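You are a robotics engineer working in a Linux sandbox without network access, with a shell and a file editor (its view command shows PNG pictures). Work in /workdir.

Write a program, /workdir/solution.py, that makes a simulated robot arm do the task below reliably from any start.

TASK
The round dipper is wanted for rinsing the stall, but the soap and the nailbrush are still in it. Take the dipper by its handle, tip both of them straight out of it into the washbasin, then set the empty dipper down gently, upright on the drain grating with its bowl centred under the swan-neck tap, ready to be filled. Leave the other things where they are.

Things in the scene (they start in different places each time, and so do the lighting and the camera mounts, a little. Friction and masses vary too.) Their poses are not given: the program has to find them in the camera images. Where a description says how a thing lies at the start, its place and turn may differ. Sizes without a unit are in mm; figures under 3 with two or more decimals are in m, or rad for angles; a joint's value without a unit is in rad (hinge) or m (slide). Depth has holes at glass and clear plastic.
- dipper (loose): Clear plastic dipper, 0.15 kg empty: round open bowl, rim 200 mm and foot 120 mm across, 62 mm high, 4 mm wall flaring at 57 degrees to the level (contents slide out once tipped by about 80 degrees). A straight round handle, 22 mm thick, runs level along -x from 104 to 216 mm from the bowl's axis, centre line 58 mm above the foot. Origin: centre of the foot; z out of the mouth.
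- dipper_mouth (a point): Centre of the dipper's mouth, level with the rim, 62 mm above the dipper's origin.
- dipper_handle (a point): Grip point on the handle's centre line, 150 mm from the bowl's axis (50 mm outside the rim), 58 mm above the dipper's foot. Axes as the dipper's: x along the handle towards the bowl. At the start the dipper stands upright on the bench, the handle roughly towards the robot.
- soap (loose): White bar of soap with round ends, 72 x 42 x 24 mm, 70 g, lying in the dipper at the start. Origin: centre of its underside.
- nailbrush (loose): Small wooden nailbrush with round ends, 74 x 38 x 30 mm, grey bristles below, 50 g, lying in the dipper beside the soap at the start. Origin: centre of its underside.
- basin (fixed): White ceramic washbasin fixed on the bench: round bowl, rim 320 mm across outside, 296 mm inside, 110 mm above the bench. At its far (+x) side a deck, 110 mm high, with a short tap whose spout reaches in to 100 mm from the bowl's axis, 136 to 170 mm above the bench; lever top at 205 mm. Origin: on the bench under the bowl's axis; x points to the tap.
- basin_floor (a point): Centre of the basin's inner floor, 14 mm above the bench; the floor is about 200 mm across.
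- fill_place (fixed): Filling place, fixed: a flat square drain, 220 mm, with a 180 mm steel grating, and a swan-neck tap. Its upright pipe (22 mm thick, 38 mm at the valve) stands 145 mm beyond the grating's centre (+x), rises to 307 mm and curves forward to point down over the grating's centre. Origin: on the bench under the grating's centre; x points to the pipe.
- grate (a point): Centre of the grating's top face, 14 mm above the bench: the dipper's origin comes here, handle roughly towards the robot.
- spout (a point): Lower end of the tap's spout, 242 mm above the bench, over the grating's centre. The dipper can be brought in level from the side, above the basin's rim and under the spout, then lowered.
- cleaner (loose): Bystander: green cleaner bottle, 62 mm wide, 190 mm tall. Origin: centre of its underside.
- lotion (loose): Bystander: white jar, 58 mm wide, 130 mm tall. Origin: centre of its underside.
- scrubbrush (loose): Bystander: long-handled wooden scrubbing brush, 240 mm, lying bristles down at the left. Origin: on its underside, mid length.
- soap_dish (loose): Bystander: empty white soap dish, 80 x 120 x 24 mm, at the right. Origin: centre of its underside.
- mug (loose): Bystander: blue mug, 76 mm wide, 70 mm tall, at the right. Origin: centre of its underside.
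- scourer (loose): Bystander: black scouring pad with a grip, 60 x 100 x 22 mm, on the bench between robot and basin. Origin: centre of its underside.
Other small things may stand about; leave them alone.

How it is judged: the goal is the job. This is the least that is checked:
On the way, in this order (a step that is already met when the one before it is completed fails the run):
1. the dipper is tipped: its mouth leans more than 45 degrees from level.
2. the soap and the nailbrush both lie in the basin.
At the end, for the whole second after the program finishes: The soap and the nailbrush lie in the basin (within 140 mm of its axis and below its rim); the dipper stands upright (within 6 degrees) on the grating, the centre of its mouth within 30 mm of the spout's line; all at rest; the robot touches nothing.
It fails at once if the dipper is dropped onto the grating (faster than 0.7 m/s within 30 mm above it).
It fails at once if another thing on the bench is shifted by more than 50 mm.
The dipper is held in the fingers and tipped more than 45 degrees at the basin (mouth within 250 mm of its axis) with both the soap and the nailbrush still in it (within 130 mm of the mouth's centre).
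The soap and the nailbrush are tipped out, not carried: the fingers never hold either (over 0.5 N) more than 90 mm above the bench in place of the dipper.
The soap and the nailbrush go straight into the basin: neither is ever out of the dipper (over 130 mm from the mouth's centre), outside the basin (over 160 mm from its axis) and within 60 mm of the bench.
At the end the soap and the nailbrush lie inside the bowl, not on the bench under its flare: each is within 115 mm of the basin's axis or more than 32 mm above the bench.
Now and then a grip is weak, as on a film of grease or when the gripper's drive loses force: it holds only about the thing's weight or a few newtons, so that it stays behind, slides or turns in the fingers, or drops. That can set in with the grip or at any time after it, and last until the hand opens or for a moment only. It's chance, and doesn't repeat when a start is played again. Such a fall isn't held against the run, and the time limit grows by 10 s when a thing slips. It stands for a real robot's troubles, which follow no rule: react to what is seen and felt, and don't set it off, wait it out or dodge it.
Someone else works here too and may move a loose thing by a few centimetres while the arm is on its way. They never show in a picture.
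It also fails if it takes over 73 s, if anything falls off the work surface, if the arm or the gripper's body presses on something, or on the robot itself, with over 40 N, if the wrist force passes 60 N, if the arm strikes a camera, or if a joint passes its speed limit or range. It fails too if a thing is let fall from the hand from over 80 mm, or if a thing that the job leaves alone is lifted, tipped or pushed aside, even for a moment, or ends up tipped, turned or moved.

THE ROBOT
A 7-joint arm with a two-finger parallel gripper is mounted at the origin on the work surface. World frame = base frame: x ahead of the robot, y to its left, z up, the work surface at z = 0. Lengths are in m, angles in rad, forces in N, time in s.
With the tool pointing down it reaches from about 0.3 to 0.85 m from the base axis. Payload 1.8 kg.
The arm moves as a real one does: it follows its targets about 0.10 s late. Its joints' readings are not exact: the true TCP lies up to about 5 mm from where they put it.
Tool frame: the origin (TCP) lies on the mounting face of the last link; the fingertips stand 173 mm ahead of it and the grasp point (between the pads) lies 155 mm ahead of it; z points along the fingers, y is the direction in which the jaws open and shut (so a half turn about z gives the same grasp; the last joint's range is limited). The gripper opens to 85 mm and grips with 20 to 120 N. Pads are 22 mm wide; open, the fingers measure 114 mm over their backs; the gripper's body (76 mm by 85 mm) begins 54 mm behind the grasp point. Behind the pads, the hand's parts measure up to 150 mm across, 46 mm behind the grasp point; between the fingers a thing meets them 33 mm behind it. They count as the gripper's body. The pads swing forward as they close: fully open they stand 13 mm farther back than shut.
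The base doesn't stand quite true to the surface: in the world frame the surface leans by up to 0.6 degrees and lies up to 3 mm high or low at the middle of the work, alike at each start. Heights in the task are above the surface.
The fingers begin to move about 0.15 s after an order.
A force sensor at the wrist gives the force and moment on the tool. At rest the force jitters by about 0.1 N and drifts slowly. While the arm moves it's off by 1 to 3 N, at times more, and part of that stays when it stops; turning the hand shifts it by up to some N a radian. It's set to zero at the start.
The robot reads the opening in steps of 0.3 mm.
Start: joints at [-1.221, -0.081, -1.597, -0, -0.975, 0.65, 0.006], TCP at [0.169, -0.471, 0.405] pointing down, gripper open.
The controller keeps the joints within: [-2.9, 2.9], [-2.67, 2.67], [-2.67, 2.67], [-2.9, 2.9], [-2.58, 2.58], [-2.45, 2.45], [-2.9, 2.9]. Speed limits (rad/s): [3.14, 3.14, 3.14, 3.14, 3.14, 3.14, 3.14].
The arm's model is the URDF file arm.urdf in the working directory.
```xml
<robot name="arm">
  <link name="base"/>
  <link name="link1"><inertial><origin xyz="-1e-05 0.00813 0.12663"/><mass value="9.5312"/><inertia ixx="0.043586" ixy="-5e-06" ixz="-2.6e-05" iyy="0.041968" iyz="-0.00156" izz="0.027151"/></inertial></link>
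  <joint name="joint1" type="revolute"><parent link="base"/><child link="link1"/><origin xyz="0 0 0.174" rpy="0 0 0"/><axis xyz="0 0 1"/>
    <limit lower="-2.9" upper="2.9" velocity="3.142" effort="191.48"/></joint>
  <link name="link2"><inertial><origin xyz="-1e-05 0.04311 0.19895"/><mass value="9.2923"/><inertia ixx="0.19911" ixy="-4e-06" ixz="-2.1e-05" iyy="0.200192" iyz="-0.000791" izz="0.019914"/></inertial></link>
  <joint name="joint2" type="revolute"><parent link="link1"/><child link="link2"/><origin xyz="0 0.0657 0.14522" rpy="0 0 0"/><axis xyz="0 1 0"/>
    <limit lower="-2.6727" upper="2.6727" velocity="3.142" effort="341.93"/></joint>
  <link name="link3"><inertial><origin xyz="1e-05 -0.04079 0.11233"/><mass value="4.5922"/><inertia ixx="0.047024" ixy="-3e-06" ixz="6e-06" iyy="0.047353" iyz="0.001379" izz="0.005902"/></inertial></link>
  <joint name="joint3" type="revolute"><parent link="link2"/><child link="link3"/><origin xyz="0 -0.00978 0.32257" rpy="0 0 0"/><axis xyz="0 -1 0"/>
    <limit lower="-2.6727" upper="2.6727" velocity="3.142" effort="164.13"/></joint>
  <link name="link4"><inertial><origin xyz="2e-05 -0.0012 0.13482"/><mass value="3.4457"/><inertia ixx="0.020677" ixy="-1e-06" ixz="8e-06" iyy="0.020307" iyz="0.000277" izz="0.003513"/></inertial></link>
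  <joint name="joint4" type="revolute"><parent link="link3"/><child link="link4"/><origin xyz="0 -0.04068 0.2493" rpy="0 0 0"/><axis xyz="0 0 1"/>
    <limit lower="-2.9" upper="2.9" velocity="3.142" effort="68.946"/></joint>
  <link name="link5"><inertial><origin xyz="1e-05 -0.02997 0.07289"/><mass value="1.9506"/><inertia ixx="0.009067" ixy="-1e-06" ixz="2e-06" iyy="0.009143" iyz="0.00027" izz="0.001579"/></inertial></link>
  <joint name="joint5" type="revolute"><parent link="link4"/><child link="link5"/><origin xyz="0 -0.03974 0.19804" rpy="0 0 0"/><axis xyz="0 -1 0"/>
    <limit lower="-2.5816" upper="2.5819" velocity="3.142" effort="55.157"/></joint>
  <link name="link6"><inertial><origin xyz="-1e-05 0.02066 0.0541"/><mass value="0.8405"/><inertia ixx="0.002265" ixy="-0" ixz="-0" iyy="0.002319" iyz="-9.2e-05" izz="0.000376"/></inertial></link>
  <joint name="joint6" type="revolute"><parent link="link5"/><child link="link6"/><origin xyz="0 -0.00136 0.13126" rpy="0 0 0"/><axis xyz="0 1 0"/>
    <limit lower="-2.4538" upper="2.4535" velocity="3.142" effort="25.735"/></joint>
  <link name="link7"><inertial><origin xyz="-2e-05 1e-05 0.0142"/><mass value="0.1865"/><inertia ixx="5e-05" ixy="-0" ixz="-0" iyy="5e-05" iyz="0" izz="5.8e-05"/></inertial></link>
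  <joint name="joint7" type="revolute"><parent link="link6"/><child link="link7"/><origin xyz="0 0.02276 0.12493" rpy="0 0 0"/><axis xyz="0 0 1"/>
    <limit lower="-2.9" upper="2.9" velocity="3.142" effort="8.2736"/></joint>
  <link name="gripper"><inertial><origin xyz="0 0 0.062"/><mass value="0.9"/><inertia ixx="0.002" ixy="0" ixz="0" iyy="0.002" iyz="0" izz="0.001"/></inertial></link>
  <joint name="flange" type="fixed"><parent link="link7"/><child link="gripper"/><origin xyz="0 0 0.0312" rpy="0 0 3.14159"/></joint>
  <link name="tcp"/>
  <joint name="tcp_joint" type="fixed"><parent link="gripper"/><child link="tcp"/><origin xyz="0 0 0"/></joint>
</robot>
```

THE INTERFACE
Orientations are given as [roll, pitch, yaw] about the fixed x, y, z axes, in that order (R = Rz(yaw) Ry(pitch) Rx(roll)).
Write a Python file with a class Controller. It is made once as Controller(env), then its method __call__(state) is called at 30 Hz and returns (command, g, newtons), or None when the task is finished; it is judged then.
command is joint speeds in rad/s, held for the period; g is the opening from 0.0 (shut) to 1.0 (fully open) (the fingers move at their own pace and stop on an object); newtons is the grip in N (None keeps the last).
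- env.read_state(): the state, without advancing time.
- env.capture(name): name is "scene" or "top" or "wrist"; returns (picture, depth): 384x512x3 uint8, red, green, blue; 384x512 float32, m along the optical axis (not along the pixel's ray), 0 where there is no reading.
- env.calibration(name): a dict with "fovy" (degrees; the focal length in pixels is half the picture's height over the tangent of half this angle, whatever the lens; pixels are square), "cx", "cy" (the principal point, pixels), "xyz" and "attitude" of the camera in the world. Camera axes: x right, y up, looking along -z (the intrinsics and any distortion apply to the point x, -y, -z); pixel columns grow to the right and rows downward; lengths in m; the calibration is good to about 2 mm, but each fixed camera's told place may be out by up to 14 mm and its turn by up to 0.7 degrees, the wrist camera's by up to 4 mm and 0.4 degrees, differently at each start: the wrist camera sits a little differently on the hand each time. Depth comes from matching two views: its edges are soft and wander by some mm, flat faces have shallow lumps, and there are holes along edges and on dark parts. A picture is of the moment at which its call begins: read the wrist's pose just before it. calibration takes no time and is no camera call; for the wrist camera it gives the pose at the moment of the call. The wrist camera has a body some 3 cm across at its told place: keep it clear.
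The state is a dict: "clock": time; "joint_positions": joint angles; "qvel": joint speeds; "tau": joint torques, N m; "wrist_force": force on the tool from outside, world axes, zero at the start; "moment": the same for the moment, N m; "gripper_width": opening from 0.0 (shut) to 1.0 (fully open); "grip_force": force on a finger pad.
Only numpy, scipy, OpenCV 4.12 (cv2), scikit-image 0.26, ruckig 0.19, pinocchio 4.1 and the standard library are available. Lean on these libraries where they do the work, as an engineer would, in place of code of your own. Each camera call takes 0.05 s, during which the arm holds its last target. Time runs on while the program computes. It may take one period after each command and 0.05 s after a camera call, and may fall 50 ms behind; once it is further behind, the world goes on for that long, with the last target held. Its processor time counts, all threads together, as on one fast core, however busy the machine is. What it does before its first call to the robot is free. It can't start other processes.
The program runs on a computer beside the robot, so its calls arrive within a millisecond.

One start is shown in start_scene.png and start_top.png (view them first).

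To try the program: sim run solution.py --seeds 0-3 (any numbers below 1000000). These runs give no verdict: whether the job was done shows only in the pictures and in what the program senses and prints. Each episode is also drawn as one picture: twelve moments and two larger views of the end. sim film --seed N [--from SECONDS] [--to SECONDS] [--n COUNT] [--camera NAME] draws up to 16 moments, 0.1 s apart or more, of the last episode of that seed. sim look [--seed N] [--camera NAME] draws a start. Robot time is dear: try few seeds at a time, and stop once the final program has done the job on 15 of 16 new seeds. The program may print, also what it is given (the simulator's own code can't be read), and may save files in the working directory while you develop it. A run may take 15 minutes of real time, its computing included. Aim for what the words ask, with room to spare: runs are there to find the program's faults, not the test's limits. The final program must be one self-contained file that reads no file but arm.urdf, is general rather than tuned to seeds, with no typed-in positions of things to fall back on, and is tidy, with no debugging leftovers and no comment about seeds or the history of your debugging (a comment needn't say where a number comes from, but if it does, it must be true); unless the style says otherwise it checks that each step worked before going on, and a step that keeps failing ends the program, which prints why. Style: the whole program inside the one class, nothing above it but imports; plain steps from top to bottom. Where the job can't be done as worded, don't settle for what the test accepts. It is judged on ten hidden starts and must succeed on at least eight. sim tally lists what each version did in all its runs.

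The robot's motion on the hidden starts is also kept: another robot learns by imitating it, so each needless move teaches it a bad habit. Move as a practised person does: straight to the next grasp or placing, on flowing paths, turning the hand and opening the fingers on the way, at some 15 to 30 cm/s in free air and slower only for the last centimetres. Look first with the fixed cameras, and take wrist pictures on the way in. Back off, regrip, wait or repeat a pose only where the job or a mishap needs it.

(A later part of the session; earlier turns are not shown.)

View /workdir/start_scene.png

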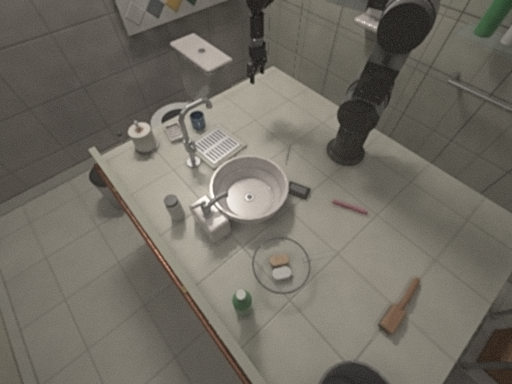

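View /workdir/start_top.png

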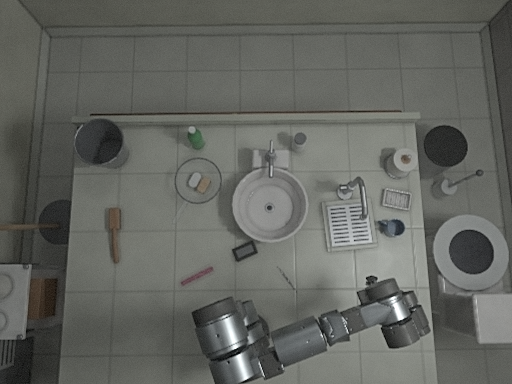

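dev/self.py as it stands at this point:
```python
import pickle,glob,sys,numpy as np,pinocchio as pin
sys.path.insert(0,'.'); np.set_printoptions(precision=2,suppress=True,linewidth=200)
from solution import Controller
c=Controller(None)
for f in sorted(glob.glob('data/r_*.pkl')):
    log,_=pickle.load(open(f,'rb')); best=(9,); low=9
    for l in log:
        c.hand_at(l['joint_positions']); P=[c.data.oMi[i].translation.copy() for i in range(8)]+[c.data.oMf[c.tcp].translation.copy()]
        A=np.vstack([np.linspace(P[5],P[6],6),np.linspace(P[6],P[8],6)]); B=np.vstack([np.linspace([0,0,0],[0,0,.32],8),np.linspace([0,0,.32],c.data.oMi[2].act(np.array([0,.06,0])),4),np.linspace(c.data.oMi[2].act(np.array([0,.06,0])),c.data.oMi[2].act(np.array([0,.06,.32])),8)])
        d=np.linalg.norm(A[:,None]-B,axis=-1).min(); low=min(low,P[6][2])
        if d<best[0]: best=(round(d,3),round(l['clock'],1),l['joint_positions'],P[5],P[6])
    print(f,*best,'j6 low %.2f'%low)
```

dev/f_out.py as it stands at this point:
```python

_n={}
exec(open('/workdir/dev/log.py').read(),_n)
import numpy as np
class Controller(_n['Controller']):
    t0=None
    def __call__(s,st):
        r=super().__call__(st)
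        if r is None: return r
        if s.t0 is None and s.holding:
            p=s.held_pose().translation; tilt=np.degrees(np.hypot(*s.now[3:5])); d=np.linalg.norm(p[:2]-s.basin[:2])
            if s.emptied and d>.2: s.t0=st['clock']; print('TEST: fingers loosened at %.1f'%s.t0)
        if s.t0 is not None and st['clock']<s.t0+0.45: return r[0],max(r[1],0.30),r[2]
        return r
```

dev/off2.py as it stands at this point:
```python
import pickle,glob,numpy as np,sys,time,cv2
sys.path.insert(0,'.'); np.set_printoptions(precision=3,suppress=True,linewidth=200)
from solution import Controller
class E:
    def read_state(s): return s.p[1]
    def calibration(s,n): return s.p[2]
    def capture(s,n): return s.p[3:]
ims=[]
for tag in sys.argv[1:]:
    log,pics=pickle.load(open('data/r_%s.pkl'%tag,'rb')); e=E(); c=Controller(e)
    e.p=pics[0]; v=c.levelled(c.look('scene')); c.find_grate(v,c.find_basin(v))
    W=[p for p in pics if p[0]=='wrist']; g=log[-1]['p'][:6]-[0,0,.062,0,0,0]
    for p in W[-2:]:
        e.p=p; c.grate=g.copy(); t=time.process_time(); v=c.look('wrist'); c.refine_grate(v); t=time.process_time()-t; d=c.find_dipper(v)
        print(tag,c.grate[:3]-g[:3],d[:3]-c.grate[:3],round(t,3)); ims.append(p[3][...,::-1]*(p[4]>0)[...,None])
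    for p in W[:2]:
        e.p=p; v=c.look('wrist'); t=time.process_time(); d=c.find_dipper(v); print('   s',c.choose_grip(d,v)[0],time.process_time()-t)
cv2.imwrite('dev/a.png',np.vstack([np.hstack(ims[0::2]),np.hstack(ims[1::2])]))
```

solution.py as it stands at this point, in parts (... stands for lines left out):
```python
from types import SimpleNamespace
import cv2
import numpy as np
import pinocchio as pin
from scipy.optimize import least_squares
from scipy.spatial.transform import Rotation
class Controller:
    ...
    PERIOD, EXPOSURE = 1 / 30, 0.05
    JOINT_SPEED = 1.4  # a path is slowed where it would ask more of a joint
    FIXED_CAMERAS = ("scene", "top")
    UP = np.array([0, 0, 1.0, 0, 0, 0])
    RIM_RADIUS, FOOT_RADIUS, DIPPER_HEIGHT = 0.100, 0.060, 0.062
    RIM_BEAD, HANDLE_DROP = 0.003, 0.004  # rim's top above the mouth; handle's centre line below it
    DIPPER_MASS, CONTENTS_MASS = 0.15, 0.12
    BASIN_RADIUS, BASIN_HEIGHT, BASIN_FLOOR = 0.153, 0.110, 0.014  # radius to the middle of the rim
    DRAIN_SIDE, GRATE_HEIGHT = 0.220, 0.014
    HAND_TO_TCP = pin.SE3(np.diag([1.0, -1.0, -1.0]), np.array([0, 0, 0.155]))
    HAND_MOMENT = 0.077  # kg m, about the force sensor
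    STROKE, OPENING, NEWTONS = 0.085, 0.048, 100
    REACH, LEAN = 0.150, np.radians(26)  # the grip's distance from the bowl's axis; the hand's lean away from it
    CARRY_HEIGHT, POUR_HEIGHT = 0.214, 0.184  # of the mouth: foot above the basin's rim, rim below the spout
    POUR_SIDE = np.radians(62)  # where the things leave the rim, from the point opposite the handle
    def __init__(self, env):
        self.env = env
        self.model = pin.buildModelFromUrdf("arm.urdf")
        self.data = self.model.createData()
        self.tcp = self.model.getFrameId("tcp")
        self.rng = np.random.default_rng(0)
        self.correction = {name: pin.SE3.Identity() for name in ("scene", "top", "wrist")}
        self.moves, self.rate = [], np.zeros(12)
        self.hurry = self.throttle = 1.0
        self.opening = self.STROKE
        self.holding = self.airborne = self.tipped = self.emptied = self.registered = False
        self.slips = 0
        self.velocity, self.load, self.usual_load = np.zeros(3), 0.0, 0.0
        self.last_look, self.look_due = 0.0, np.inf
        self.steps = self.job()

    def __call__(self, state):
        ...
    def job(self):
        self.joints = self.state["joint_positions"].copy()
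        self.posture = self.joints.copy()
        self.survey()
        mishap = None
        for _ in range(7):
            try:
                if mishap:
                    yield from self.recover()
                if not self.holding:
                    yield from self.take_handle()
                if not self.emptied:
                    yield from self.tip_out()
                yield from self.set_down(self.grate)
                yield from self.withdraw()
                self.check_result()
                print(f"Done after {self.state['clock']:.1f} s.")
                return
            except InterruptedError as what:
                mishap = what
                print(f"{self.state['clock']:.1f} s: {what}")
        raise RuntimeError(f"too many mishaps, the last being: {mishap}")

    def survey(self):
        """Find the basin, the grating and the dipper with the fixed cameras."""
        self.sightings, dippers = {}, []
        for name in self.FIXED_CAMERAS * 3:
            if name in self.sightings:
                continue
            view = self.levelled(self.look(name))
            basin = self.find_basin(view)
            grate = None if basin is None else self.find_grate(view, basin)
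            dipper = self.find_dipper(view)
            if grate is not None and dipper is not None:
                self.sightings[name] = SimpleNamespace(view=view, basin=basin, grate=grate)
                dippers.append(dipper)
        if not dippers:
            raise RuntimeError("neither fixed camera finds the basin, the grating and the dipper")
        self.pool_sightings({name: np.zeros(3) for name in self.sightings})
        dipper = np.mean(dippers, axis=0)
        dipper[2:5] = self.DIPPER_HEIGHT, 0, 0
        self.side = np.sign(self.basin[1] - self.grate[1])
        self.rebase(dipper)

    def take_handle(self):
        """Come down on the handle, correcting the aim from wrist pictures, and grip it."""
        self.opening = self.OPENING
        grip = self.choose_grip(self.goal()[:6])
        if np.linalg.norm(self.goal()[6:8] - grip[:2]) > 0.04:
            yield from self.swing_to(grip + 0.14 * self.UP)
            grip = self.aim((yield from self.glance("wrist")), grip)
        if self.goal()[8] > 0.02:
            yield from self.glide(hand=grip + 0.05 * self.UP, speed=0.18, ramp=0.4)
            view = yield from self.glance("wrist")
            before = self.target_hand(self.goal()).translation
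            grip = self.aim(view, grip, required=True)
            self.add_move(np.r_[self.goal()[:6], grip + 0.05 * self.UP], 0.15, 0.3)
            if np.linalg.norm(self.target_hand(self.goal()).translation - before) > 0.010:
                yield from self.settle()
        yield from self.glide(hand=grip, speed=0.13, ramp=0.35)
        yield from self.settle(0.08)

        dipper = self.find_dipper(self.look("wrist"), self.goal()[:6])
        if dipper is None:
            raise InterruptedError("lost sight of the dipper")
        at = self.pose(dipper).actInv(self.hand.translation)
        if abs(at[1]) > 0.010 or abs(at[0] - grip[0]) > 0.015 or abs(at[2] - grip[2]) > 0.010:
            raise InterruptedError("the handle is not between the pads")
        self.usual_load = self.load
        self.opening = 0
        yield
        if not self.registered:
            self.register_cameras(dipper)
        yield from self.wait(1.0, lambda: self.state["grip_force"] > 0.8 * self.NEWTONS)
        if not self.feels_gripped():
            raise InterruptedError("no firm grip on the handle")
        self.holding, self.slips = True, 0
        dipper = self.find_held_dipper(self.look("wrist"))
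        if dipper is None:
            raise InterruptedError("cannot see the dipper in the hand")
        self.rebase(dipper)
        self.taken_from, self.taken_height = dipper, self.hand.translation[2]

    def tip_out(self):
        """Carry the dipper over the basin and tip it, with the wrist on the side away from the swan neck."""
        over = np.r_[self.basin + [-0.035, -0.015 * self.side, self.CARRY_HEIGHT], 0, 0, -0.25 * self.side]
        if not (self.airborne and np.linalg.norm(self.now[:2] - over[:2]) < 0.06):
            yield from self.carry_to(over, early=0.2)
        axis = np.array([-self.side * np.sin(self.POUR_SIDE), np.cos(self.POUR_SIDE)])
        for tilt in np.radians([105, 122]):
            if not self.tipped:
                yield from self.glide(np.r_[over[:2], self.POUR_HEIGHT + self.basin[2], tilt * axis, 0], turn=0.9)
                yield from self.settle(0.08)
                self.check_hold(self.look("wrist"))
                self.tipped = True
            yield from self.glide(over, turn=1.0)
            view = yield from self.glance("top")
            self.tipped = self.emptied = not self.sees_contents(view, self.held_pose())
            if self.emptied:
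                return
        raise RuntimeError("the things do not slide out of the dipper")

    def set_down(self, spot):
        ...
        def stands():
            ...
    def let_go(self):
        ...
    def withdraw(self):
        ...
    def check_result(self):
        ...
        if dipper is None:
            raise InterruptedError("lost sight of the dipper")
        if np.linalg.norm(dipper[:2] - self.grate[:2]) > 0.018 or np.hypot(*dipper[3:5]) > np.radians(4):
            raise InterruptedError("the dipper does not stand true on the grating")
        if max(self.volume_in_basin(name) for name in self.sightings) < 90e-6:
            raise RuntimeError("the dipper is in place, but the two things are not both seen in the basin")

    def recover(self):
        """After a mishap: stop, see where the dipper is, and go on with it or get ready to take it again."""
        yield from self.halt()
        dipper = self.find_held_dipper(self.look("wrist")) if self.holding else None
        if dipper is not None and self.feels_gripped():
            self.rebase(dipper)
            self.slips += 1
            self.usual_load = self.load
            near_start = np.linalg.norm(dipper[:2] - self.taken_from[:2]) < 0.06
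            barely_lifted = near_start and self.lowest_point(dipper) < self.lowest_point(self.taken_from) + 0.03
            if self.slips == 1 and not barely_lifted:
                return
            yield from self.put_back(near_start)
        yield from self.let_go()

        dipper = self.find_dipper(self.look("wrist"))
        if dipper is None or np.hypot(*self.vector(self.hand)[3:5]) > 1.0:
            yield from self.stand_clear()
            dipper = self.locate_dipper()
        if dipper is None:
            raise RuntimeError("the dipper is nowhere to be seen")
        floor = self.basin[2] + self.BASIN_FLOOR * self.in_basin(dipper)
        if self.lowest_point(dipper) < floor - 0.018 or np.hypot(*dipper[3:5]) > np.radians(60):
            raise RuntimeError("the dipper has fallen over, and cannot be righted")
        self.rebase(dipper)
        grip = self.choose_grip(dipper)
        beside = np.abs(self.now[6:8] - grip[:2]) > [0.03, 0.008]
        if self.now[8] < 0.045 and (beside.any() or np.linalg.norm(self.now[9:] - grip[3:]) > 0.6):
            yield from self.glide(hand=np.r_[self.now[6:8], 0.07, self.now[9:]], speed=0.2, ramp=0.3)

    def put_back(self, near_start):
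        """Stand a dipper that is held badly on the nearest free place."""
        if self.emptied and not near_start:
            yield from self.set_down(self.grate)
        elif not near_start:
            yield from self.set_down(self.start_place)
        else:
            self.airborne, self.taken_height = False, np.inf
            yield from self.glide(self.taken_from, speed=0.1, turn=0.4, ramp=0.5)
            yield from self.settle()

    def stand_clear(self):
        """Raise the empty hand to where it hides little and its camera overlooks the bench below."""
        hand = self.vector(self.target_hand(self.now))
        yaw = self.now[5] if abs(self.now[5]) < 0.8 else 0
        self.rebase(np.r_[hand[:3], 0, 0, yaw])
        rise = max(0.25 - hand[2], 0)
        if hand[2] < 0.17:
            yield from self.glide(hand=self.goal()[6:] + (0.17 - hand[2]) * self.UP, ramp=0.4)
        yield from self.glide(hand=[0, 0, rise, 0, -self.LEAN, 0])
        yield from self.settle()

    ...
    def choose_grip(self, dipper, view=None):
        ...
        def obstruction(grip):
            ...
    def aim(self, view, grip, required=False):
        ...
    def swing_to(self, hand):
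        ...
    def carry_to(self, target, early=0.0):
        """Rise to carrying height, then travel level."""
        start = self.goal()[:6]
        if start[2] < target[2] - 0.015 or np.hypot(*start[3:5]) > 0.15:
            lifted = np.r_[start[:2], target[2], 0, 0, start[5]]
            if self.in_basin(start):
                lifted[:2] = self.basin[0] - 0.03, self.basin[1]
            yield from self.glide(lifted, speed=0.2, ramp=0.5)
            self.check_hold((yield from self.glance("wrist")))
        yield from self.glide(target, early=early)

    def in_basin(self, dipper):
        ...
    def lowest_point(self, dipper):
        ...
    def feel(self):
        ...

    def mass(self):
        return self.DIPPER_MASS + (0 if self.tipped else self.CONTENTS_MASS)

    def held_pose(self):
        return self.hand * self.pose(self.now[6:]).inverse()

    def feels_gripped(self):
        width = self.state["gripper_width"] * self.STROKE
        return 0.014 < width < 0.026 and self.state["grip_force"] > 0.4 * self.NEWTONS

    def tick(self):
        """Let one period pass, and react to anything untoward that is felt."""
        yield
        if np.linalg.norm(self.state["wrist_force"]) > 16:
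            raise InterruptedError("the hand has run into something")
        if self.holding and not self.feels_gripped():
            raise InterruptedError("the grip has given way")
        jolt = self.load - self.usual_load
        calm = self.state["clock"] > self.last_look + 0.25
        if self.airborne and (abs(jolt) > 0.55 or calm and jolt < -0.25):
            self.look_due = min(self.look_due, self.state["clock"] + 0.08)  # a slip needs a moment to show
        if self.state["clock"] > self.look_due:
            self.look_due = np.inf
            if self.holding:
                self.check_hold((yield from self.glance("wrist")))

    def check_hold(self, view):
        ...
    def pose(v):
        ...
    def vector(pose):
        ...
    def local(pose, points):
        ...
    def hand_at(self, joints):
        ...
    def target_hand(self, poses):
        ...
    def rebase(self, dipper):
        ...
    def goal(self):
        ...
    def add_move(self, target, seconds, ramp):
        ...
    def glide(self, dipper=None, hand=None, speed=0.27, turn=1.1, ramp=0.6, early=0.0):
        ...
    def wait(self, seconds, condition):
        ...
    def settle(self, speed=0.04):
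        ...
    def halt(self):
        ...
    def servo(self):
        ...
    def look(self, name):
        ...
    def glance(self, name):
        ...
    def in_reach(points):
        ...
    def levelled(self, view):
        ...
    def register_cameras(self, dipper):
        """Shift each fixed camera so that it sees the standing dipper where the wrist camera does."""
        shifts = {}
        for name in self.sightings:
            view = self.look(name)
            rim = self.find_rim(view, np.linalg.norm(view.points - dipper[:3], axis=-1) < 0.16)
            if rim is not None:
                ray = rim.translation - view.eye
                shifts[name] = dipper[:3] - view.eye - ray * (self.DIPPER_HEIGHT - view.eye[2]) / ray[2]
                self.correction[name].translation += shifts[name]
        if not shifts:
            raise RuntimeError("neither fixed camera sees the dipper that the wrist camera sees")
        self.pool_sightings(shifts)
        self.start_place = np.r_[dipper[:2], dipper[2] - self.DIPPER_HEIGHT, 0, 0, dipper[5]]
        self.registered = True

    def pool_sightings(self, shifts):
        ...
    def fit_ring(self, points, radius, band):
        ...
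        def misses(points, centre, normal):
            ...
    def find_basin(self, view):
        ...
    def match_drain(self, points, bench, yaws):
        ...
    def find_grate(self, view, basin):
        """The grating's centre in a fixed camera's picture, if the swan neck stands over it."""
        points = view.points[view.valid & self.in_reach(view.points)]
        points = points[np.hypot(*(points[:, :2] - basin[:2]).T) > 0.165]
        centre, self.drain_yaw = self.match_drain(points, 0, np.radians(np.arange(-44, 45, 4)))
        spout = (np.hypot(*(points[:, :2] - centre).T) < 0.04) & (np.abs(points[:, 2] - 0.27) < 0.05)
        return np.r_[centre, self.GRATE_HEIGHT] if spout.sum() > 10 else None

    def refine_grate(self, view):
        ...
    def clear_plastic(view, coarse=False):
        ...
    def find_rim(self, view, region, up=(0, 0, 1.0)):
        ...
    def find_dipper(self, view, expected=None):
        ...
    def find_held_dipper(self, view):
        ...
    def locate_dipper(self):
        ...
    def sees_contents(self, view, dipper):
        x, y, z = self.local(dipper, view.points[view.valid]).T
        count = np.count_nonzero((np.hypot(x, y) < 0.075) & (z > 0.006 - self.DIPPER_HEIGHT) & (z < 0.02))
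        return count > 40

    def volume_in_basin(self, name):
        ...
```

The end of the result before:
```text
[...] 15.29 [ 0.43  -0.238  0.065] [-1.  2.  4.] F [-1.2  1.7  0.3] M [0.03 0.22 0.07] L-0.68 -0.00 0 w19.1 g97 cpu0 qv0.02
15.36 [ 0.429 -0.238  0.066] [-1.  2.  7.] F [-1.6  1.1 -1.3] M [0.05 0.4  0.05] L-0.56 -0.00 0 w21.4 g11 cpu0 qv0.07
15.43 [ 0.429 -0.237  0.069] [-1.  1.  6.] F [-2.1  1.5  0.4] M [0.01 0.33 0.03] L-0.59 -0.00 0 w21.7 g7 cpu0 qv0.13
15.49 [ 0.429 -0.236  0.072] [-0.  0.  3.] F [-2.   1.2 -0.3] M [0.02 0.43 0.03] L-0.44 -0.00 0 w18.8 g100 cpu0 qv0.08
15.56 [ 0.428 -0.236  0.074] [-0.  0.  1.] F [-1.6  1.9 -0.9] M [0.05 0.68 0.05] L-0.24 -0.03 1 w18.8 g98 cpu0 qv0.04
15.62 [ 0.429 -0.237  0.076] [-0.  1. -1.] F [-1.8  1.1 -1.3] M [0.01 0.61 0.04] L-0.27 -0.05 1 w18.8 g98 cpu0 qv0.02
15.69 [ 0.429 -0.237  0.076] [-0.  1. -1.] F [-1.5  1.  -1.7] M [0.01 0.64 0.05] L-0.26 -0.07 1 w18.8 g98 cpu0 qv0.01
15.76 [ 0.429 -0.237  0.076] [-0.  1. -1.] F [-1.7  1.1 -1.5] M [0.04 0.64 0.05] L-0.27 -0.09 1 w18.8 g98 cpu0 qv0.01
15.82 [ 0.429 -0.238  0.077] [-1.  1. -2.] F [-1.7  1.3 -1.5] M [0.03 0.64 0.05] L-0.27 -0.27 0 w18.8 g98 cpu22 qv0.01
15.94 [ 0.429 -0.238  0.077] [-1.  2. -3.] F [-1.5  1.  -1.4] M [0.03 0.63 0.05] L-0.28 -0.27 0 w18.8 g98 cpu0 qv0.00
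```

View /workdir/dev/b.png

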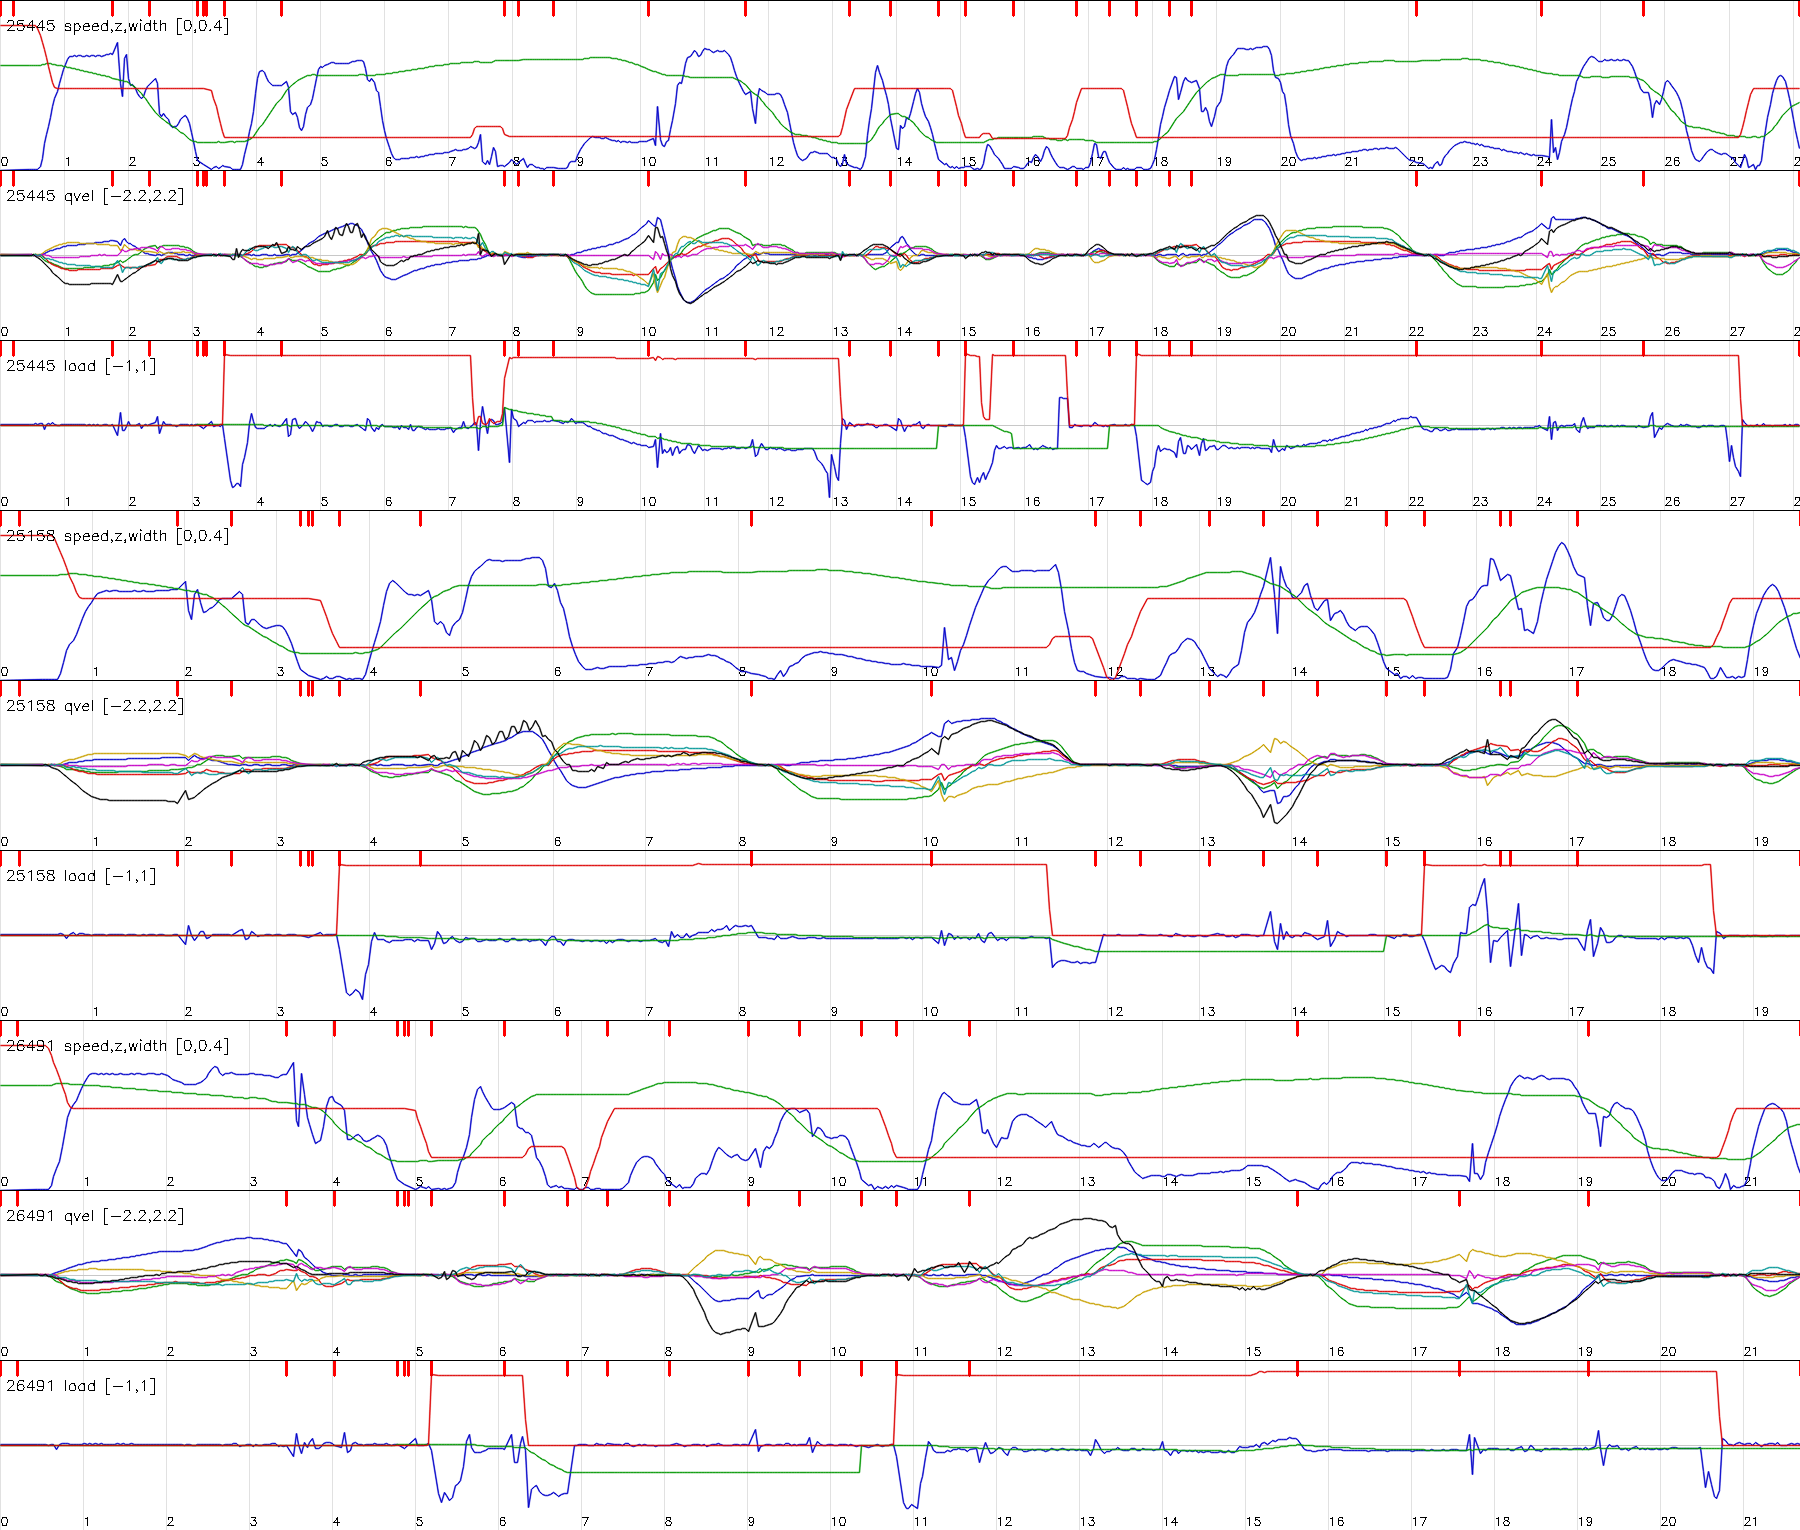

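```bash
cd /workdir; python3 - <<'E'
s=open('solution.py').read()
def rep(a,b):
    global s
    assert s.count(a)==1,a
    s=s.replace(a,b)
rep("for _ in range(7):","for _ in range(9):")
# gripping
a=s.index("        if not self.registered:"); b=s.index("    def tip_out")
s=s[:a]+'''        if self.start_place is None:
            self.register_cameras(dipper)
            self.start_place = np.r_[dipper[:2], dipper[2] - self.DIPPER_HEIGHT, 0, 0, dipper[5]]
        else:
            views = [self.look(name) for name in self.sightings]
            self.tipped = self.emptied = not any(self.sees_contents(view, self.pose(dipper)) for view in views)
        yield from self.wait(0.7, lambda: self.state["grip_force"] > 0.8 * self.NEWTONS)
        if not (self.feels_handle() and self.feels_firm()):
            raise InterruptedError("no firm grip on the handle")
        dipper = self.find_held_dipper(self.look("wrist"))
        if dipper is None:
            raise InterruptedError("cannot see the dipper in the hand")
        self.rebase(dipper)
        self.holding, self.firm, self.slips = True, True, 0
        self.taken_from, self.taken_height = dipper, self.hand.translation[2]

'''+s[b:]
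rep("""        self.start_place = np.r_[dipper[:2], dipper[2] - self.DIPPER_HEIGHT, 0, 0, dipper[5]]
        self.registered = True
""","")
rep("self.holding = self.airborne = self.tipped = self.emptied = self.registered = False\n        self.slips = 0\n",
    "self.holding = self.firm = self.airborne = self.tipped = self.emptied = False\n        self.slips, self.start_place = 0, None\n")
a=s.index("    def recover"); b=s.index("    def stand_clear")
s=s[:a]+'''    def recover(self):
        """After a mishap: stop, then go on with the dipper, or stand it down, or find it to take it again."""
        yield from self.halt()
        if self.holding and self.feels_handle():
            dipper = self.find_held_dipper(self.look("wrist"))
            if dipper is None:
                raise InterruptedError("something is in the hand, but the dipper is not seen there")
            moved = np.linalg.norm(dipper[:3] - self.held_pose().translation) > 0.010
            self.rebase(dipper)
            self.usual_load, self.firm, self.slips = self.load, self.feels_firm(), self.slips + 1
            near_start = np.linalg.norm(dipper[:2] - self.taken_from[:2]) < 0.06
            barely_lifted = near_start and self.lowest_point(dipper) < self.lowest_point(self.taken_from) + 0.03
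            if self.firm and self.slips <= 2 and not (moved and barely_lifted):
                return
            if near_start:
                self.airborne, self.taken_height = False, np.inf
                yield from self.glide(self.taken_from, speed=0.12, turn=0.4, ramp=0.5)
                yield from self.settle()
            elif self.emptied:
                return
            else:
                yield from self.set_down(self.start_place)
        yield from self.let_go()
        yield from self.find_again()

    def find_again(self):
        """Find the dipper where it has come to lie, and free the hand to go for its handle."""
        dipper = self.find_dipper(self.look("wrist"))
        if dipper is None or np.hypot(*self.vector(self.hand)[3:5]) > 1.0:
            yield from self.stand_clear()
            dipper = self.locate_dipper()
        if dipper is None:
            raise InterruptedError("the dipper is nowhere to be seen")
        floor = self.basin[2] + self.BASIN_FLOOR * self.in_basin(dipper)
        if self.lowest_point(dipper) < floor - 0.018 or np.hypot(*dipper[3:5]) > np.radians(60):
            raise RuntimeError("the dipper has fallen over, and this program cannot right it")
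        self.rebase(dipper)
        miss = np.abs(self.now[6:] - self.choose_grip(dipper))
        if self.now[8] < 0.045 and np.any(miss > [0.03, 0.008, np.inf, 0.4, 0.4, 0.3]):
            yield from self.glide(hand=np.r_[self.now[6:8], 0.07, self.now[9:]], speed=0.2, ramp=0.3)

'''+s[b:]
rep('''    def feels_gripped(self):
        width = self.state["gripper_width"] * self.STROKE
        return 0.014 < width < 0.026 and self.state["grip_force"] > 0.4 * self.NEWTONS
''','''    def feels_handle(self):
        return 0.012 < self.state["gripper_width"] * self.STROKE < 0.045

    def feels_firm(self):
        return self.state["gripper_width"] * self.STROKE < 0.026 and self.state["grip_force"] > 0.4 * self.NEWTONS
''')
rep('''        if self.holding and not self.feels_gripped():
''','''        if self.holding and not self.feels_handle():
            raise InterruptedError("the handle has left the fingers")
        if self.holding and self.firm and not self.feels_firm():
''')
rep('''        """Rise to carrying height, then travel level."""
        start = self.goal()[:6]
        if start[2] < target[2] - 0.015 or np.hypot(*start[3:5]) > 0.15:
            lifted = np.r_[start[:2], target[2], 0, 0, start[5]]
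            if self.in_basin(start):
                lifted[:2] = self.basin[0] - 0.03, self.basin[1]
''','''        """Rise to carrying height, clear of the basin's tap and of its overhanging rim, then travel level."""
        start = self.goal()[:6]
        if start[2] < target[2] - 0.015 or np.hypot(*start[3:5]) > 0.15:
            lifted = np.r_[start[:2], target[2], 0, 0, start[5]]
            outward = start[:2] - self.basin[:2]
            overlap = self.BASIN_RADIUS + self.RIM_RADIUS + 0.018 - np.linalg.norm(outward)
            if self.in_basin(start):
                if self.lowest_point(start) < self.BASIN_HEIGHT:
                    lifted[:2] = self.basin[0] - 0.03, self.basin[1]
            elif overlap > 0 and start[2] < self.BASIN_HEIGHT:
                lifted[:2] += (overlap + 0.005) * outward / np.linalg.norm(outward)
                yield from self.glide(np.r_[lifted[:2], start[2] + 0.015, start[3:]], speed=0.12, ramp=0.3)
''')
rep("(z > 0.006 - self.DIPPER_HEIGHT)","(z > 0.012 - self.DIPPER_HEIGHT)")
rep("""        centre, self.drain_yaw = self.match_drain(""","""        centre, yaw = self.match_drain(""")
rep("return np.r_[centre, self.GRATE_HEIGHT] if spout.sum() > 10 else None","return np.r_[centre, self.GRATE_HEIGHT, yaw] if spout.sum() > 10 else None")
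rep("The grating's centre in a fixed","The grating's centre and yaw in a fixed")
rep("SimpleNamespace(view=view, basin=basin, grate=grate)\n","SimpleNamespace(view=view, basin=basin, grate=grate[:3])\n                self.drain_yaw = grate[3]\n")
open('solution.py','w').write(s)
E
# test harnesses: dipper not where the survey saw it; drive staying weak (reported force only)
cat > dev/f_moved.py <<'E'
_n={}
exec(open('/workdir/dev/log.py').read(),_n)
import numpy as np
class Controller(_n['Controller']):
    k=0
    def aim(s,view,grip,required=False):
        s.k+=1
        if s.k==1: return grip
        return super().aim(view,grip,required)
    def survey(s):
        super().survey(); s.rebase(s.now[:6]+[0.025,0.035,0,0,0,0.2])
E
cat > dev/f_weak.py <<'E'
_n={}
exec(open('/workdir/dev/log.py').read(),_n)
import numpy as np
class Controller(_n['Controller']):
    phase=0
    def __call__(s,st):
        if s.phase==0 and s.holding and np.linalg.norm(s.now[:2]-s.basin[:2])<.12: s.phase=1; print('TEST: grip force reads low')
        if s.phase==1 and s.opening>0: s.phase=2
        if s.phase==1: st=dict(st,grip_force=7.)
        return super().__call__(st)
E
sim run dev/f_moved.py --seeds 25-25 | grep -v printed; sim run dev/f_weak.py --seeds 26-26| grep -v printed; sim run dev/f_out.py --seeds 24-24| grep -v printed
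```

```text
seed 25: ran (16.89 s, 0.34 s of it while the program computed)
  peaks (forces smoothed over 0.04 s; joint_speed as a share of its limit): {'wrist_N': 6.19, 'joint_speed': 0.44}
    Done after 15.3 s.
    aim [-0.01  -0.026  0.001 -0.175] s=-0.150; hold@5.1; hold@9.3; hold@12.9; vol scene 143; vol top 85
    scene off-centre [0.008 0.006] top off-centre [-0.001  0.002] 
    tag 23850 basin [0.542 0.084 0.001] grate [0.498 0.452 0.022] q3min -2.30
seed 25 drawn, picture: /workdir/pics/film_28_25.png
1 run
seed 26: ran (24.86 s, 0.42 s of it while the program computed)
  peaks (forces smoothed over 0.04 s; joint_speed as a share of its limit): {'wrist_N': 6.39, 'joint_speed': 0.41}
    TEST: grip force reads low
    7.4 s: the grip has given way
    Done after 23.2 s.
    aim [ 0.005 -0.004  0.006 -0.02 ] s=-0.150; aim [ 0.001  0.    -0.001  0.017] s=-0.150; hold@6.4; hold@9.1; aim [-0.     0.001  0.001  0.002] s=-0.150; hold@13.5; hold@17.2; hold@20.7; vol scene 143; vol top 112
    scene off-centre [0.01  0.002] top off-centre [ 0.    -0.002] 
    tag 26249 basin [ 0.565 -0.047  0.004] grate [ 0.539 -0.388  0.02 ] q3min -2.25
seed 26 drawn, picture: /workdir/pics/film_29_26.png
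1 run
seed 24: ran (22.07 s, 0.34 s of it while the program computed)
  peaks (forces smoothed over 0.04 s; joint_speed as a share of its limit): {'wrist_N': 6.72, 'joint_speed': 0.58}
    TEST: fingers loosened at 11.3
    11.4 s: the grip has given way
    11.9 s: something is in the hand, but the dipper is not seen there
    Done after 20.5 s.
    aim [ 0.01  -0.009  0.003 -0.005] s=-0.150; aim [-0.     0.001 -0.     0.005] s=-0.150; hold@4.6; hold@8.2; aim [ 0.001  0.005  0.007 -0.004] s=-0.150; aim [-0.     0.     0.     0.012] s=-0.150; hold@17.1; hold@18.0; vol scene 189; vol top 168
    scene off-centre [-0.005 -0.002] top off-centre [-0.013 -0.003] 
    tag 25158 basin [0.548 0.054 0.002] grate [0.53  0.419 0.021] q3min -2.43
seed 24 drawn, picture: /workdir/pics/film_30_24.png
1 run
```

View /workdir/pics/film_30_24.png

```bash
cd /workdir; sed -i 's/c.find_grate(v,c.find_basin(v))/c.drain_yaw=c.find_grate(v,c.find_basin(v))[3]/; s/c.grate\[:3\]-g\[:3\],d\[:3\]-c.grate\[:3\]/c.grate[:3],c.drain_yaw,d[:3]-c.grate[:3] if d is not None else None/; /for p in W\[:2\]/,+1d' dev/off2.py; python3 dev/off2.py 22538 26356 24873 27078 23589 24759 26823 26329 26587 26491 23250 25445;python3 dev/off2.py 25158 23850 26249
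```

View /workdir/dev/a.png

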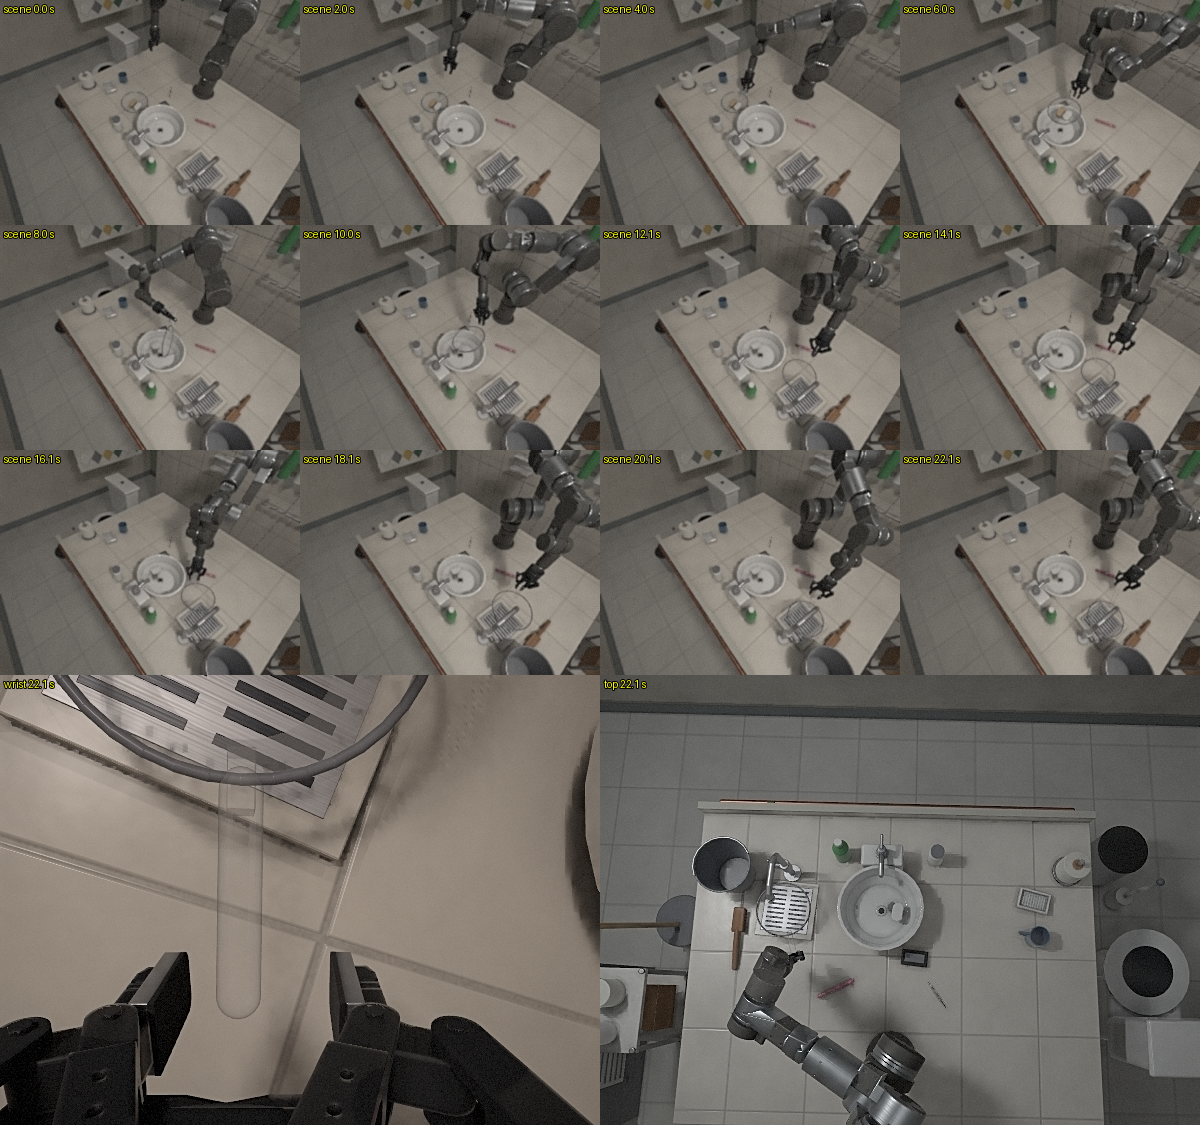

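```text
22538 [0.567 0.327 0.023] 0.06981317007977318 [-0.01  -0.032  0.183] 0.019
22538 [0.566 0.328 0.022] 0.06981317007977318 [0.006 0.004 0.06 ] 0.017
26356 [ 0.55  -0.437  0.02 ] -0.06981317007977318 [-0.023  0.036  0.187] 0.017
26356 [ 0.551 -0.434  0.019] -0.06981317007977318 [ 0.002 -0.008  0.061] 0.017
24873 [ 0.491 -0.361  0.02 ] 0.06981317007977318 [-0.018  0.03   0.183] 0.016
24873 [ 0.489 -0.361  0.02 ] 0.06981317007977318 [ 0.006 -0.006  0.06 ] 0.017
27078 [0.498 0.451 0.02 ] 0.06981317007977318 [-0.004 -0.032  0.181] 0.016
27078 [0.499 0.45  0.02 ] 0.06981317007977318 [0.004 0.006 0.06 ] 0.016
23589 [ 0.467 -0.45   0.015] -0.06981317007977318 [-0.012  0.037  0.183] 0.016
23589 [ 0.47  -0.446  0.014] -0.06981317007977318 [-0.001 -0.007  0.06 ] 0.016
24759 [0.545 0.348 0.025] -0.06981317007977318 [-0.014 -0.037  0.183] 0.016
24759 [0.54  0.344 0.024] -0.06981317007977318 [0.006 0.004 0.06 ] 0.016
26823 [0.564 0.44  0.025] -0.06981317007977318 [-0.004 -0.013  0.127] 0.016
26823 [0.563 0.44  0.024] -0.06981317007977318 [ 0.009 -0.005  0.06 ] 0.016
26329 [ 0.516 -0.453  0.019] 0.06981317007977318 [-0.009  0.037  0.188] 0.017
26329 [ 0.517 -0.451  0.019] 0.06981317007977318 [ 0.006 -0.004  0.06 ] 0.017
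26587 [ 0.481 -0.484  0.019] 0.06981317007977318 [-0.017  0.027  0.19 ] 0.016
26587 [ 0.481 -0.481  0.019] 0.06981317007977318 [ 0.006 -0.004  0.06 ] 0.016
26491 [ 0.524 -0.355  0.021] -0.06981317007977318 [-0.017  0.027  0.193] 0.016
26491 [ 0.525 -0.355  0.02 ] -0.06981317007977318 [ 0.005 -0.008  0.061] 0.016
23250 [ 0.523 -0.401  0.017] 0.06981317007977318 [-0.022  0.025  0.188] 0.016
23250 [ 0.523 -0.403  0.017] 0.06981317007977318 [0.001 0.001 0.061] 0.016
25445 [0.569 0.416 0.023] -0.06981317007977318 [-0.007 -0.026  0.186] 0.016
25445 [0.569 0.415 0.023] -0.06981317007977318 [0.006 0.007 0.061] 0.016
25158 [0.528 0.421 0.021] -0.06981317007977318 [-0.01  -0.018  0.183] 0.017
25158 [0.544 0.425 0.021] -0.06981317007977318 [-0.011 -0.001  0.061] 0.016
23850 [0.5   0.45  0.022] 0.06981317007977318 [-0.009 -0.032  0.183] 0.016
23850 [0.501 0.45  0.022] 0.06981317007977318 [0.    0.006 0.06 ] 0.016
26249 [ 0.538 -0.386  0.02 ] -0.06981317007977318 [-0.015  0.031  0.189] 0.016
26249 [ 0.542 -0.383  0.019] -0.06981317007977318 [ 0.002 -0.007  0.06 ] 0.016
```

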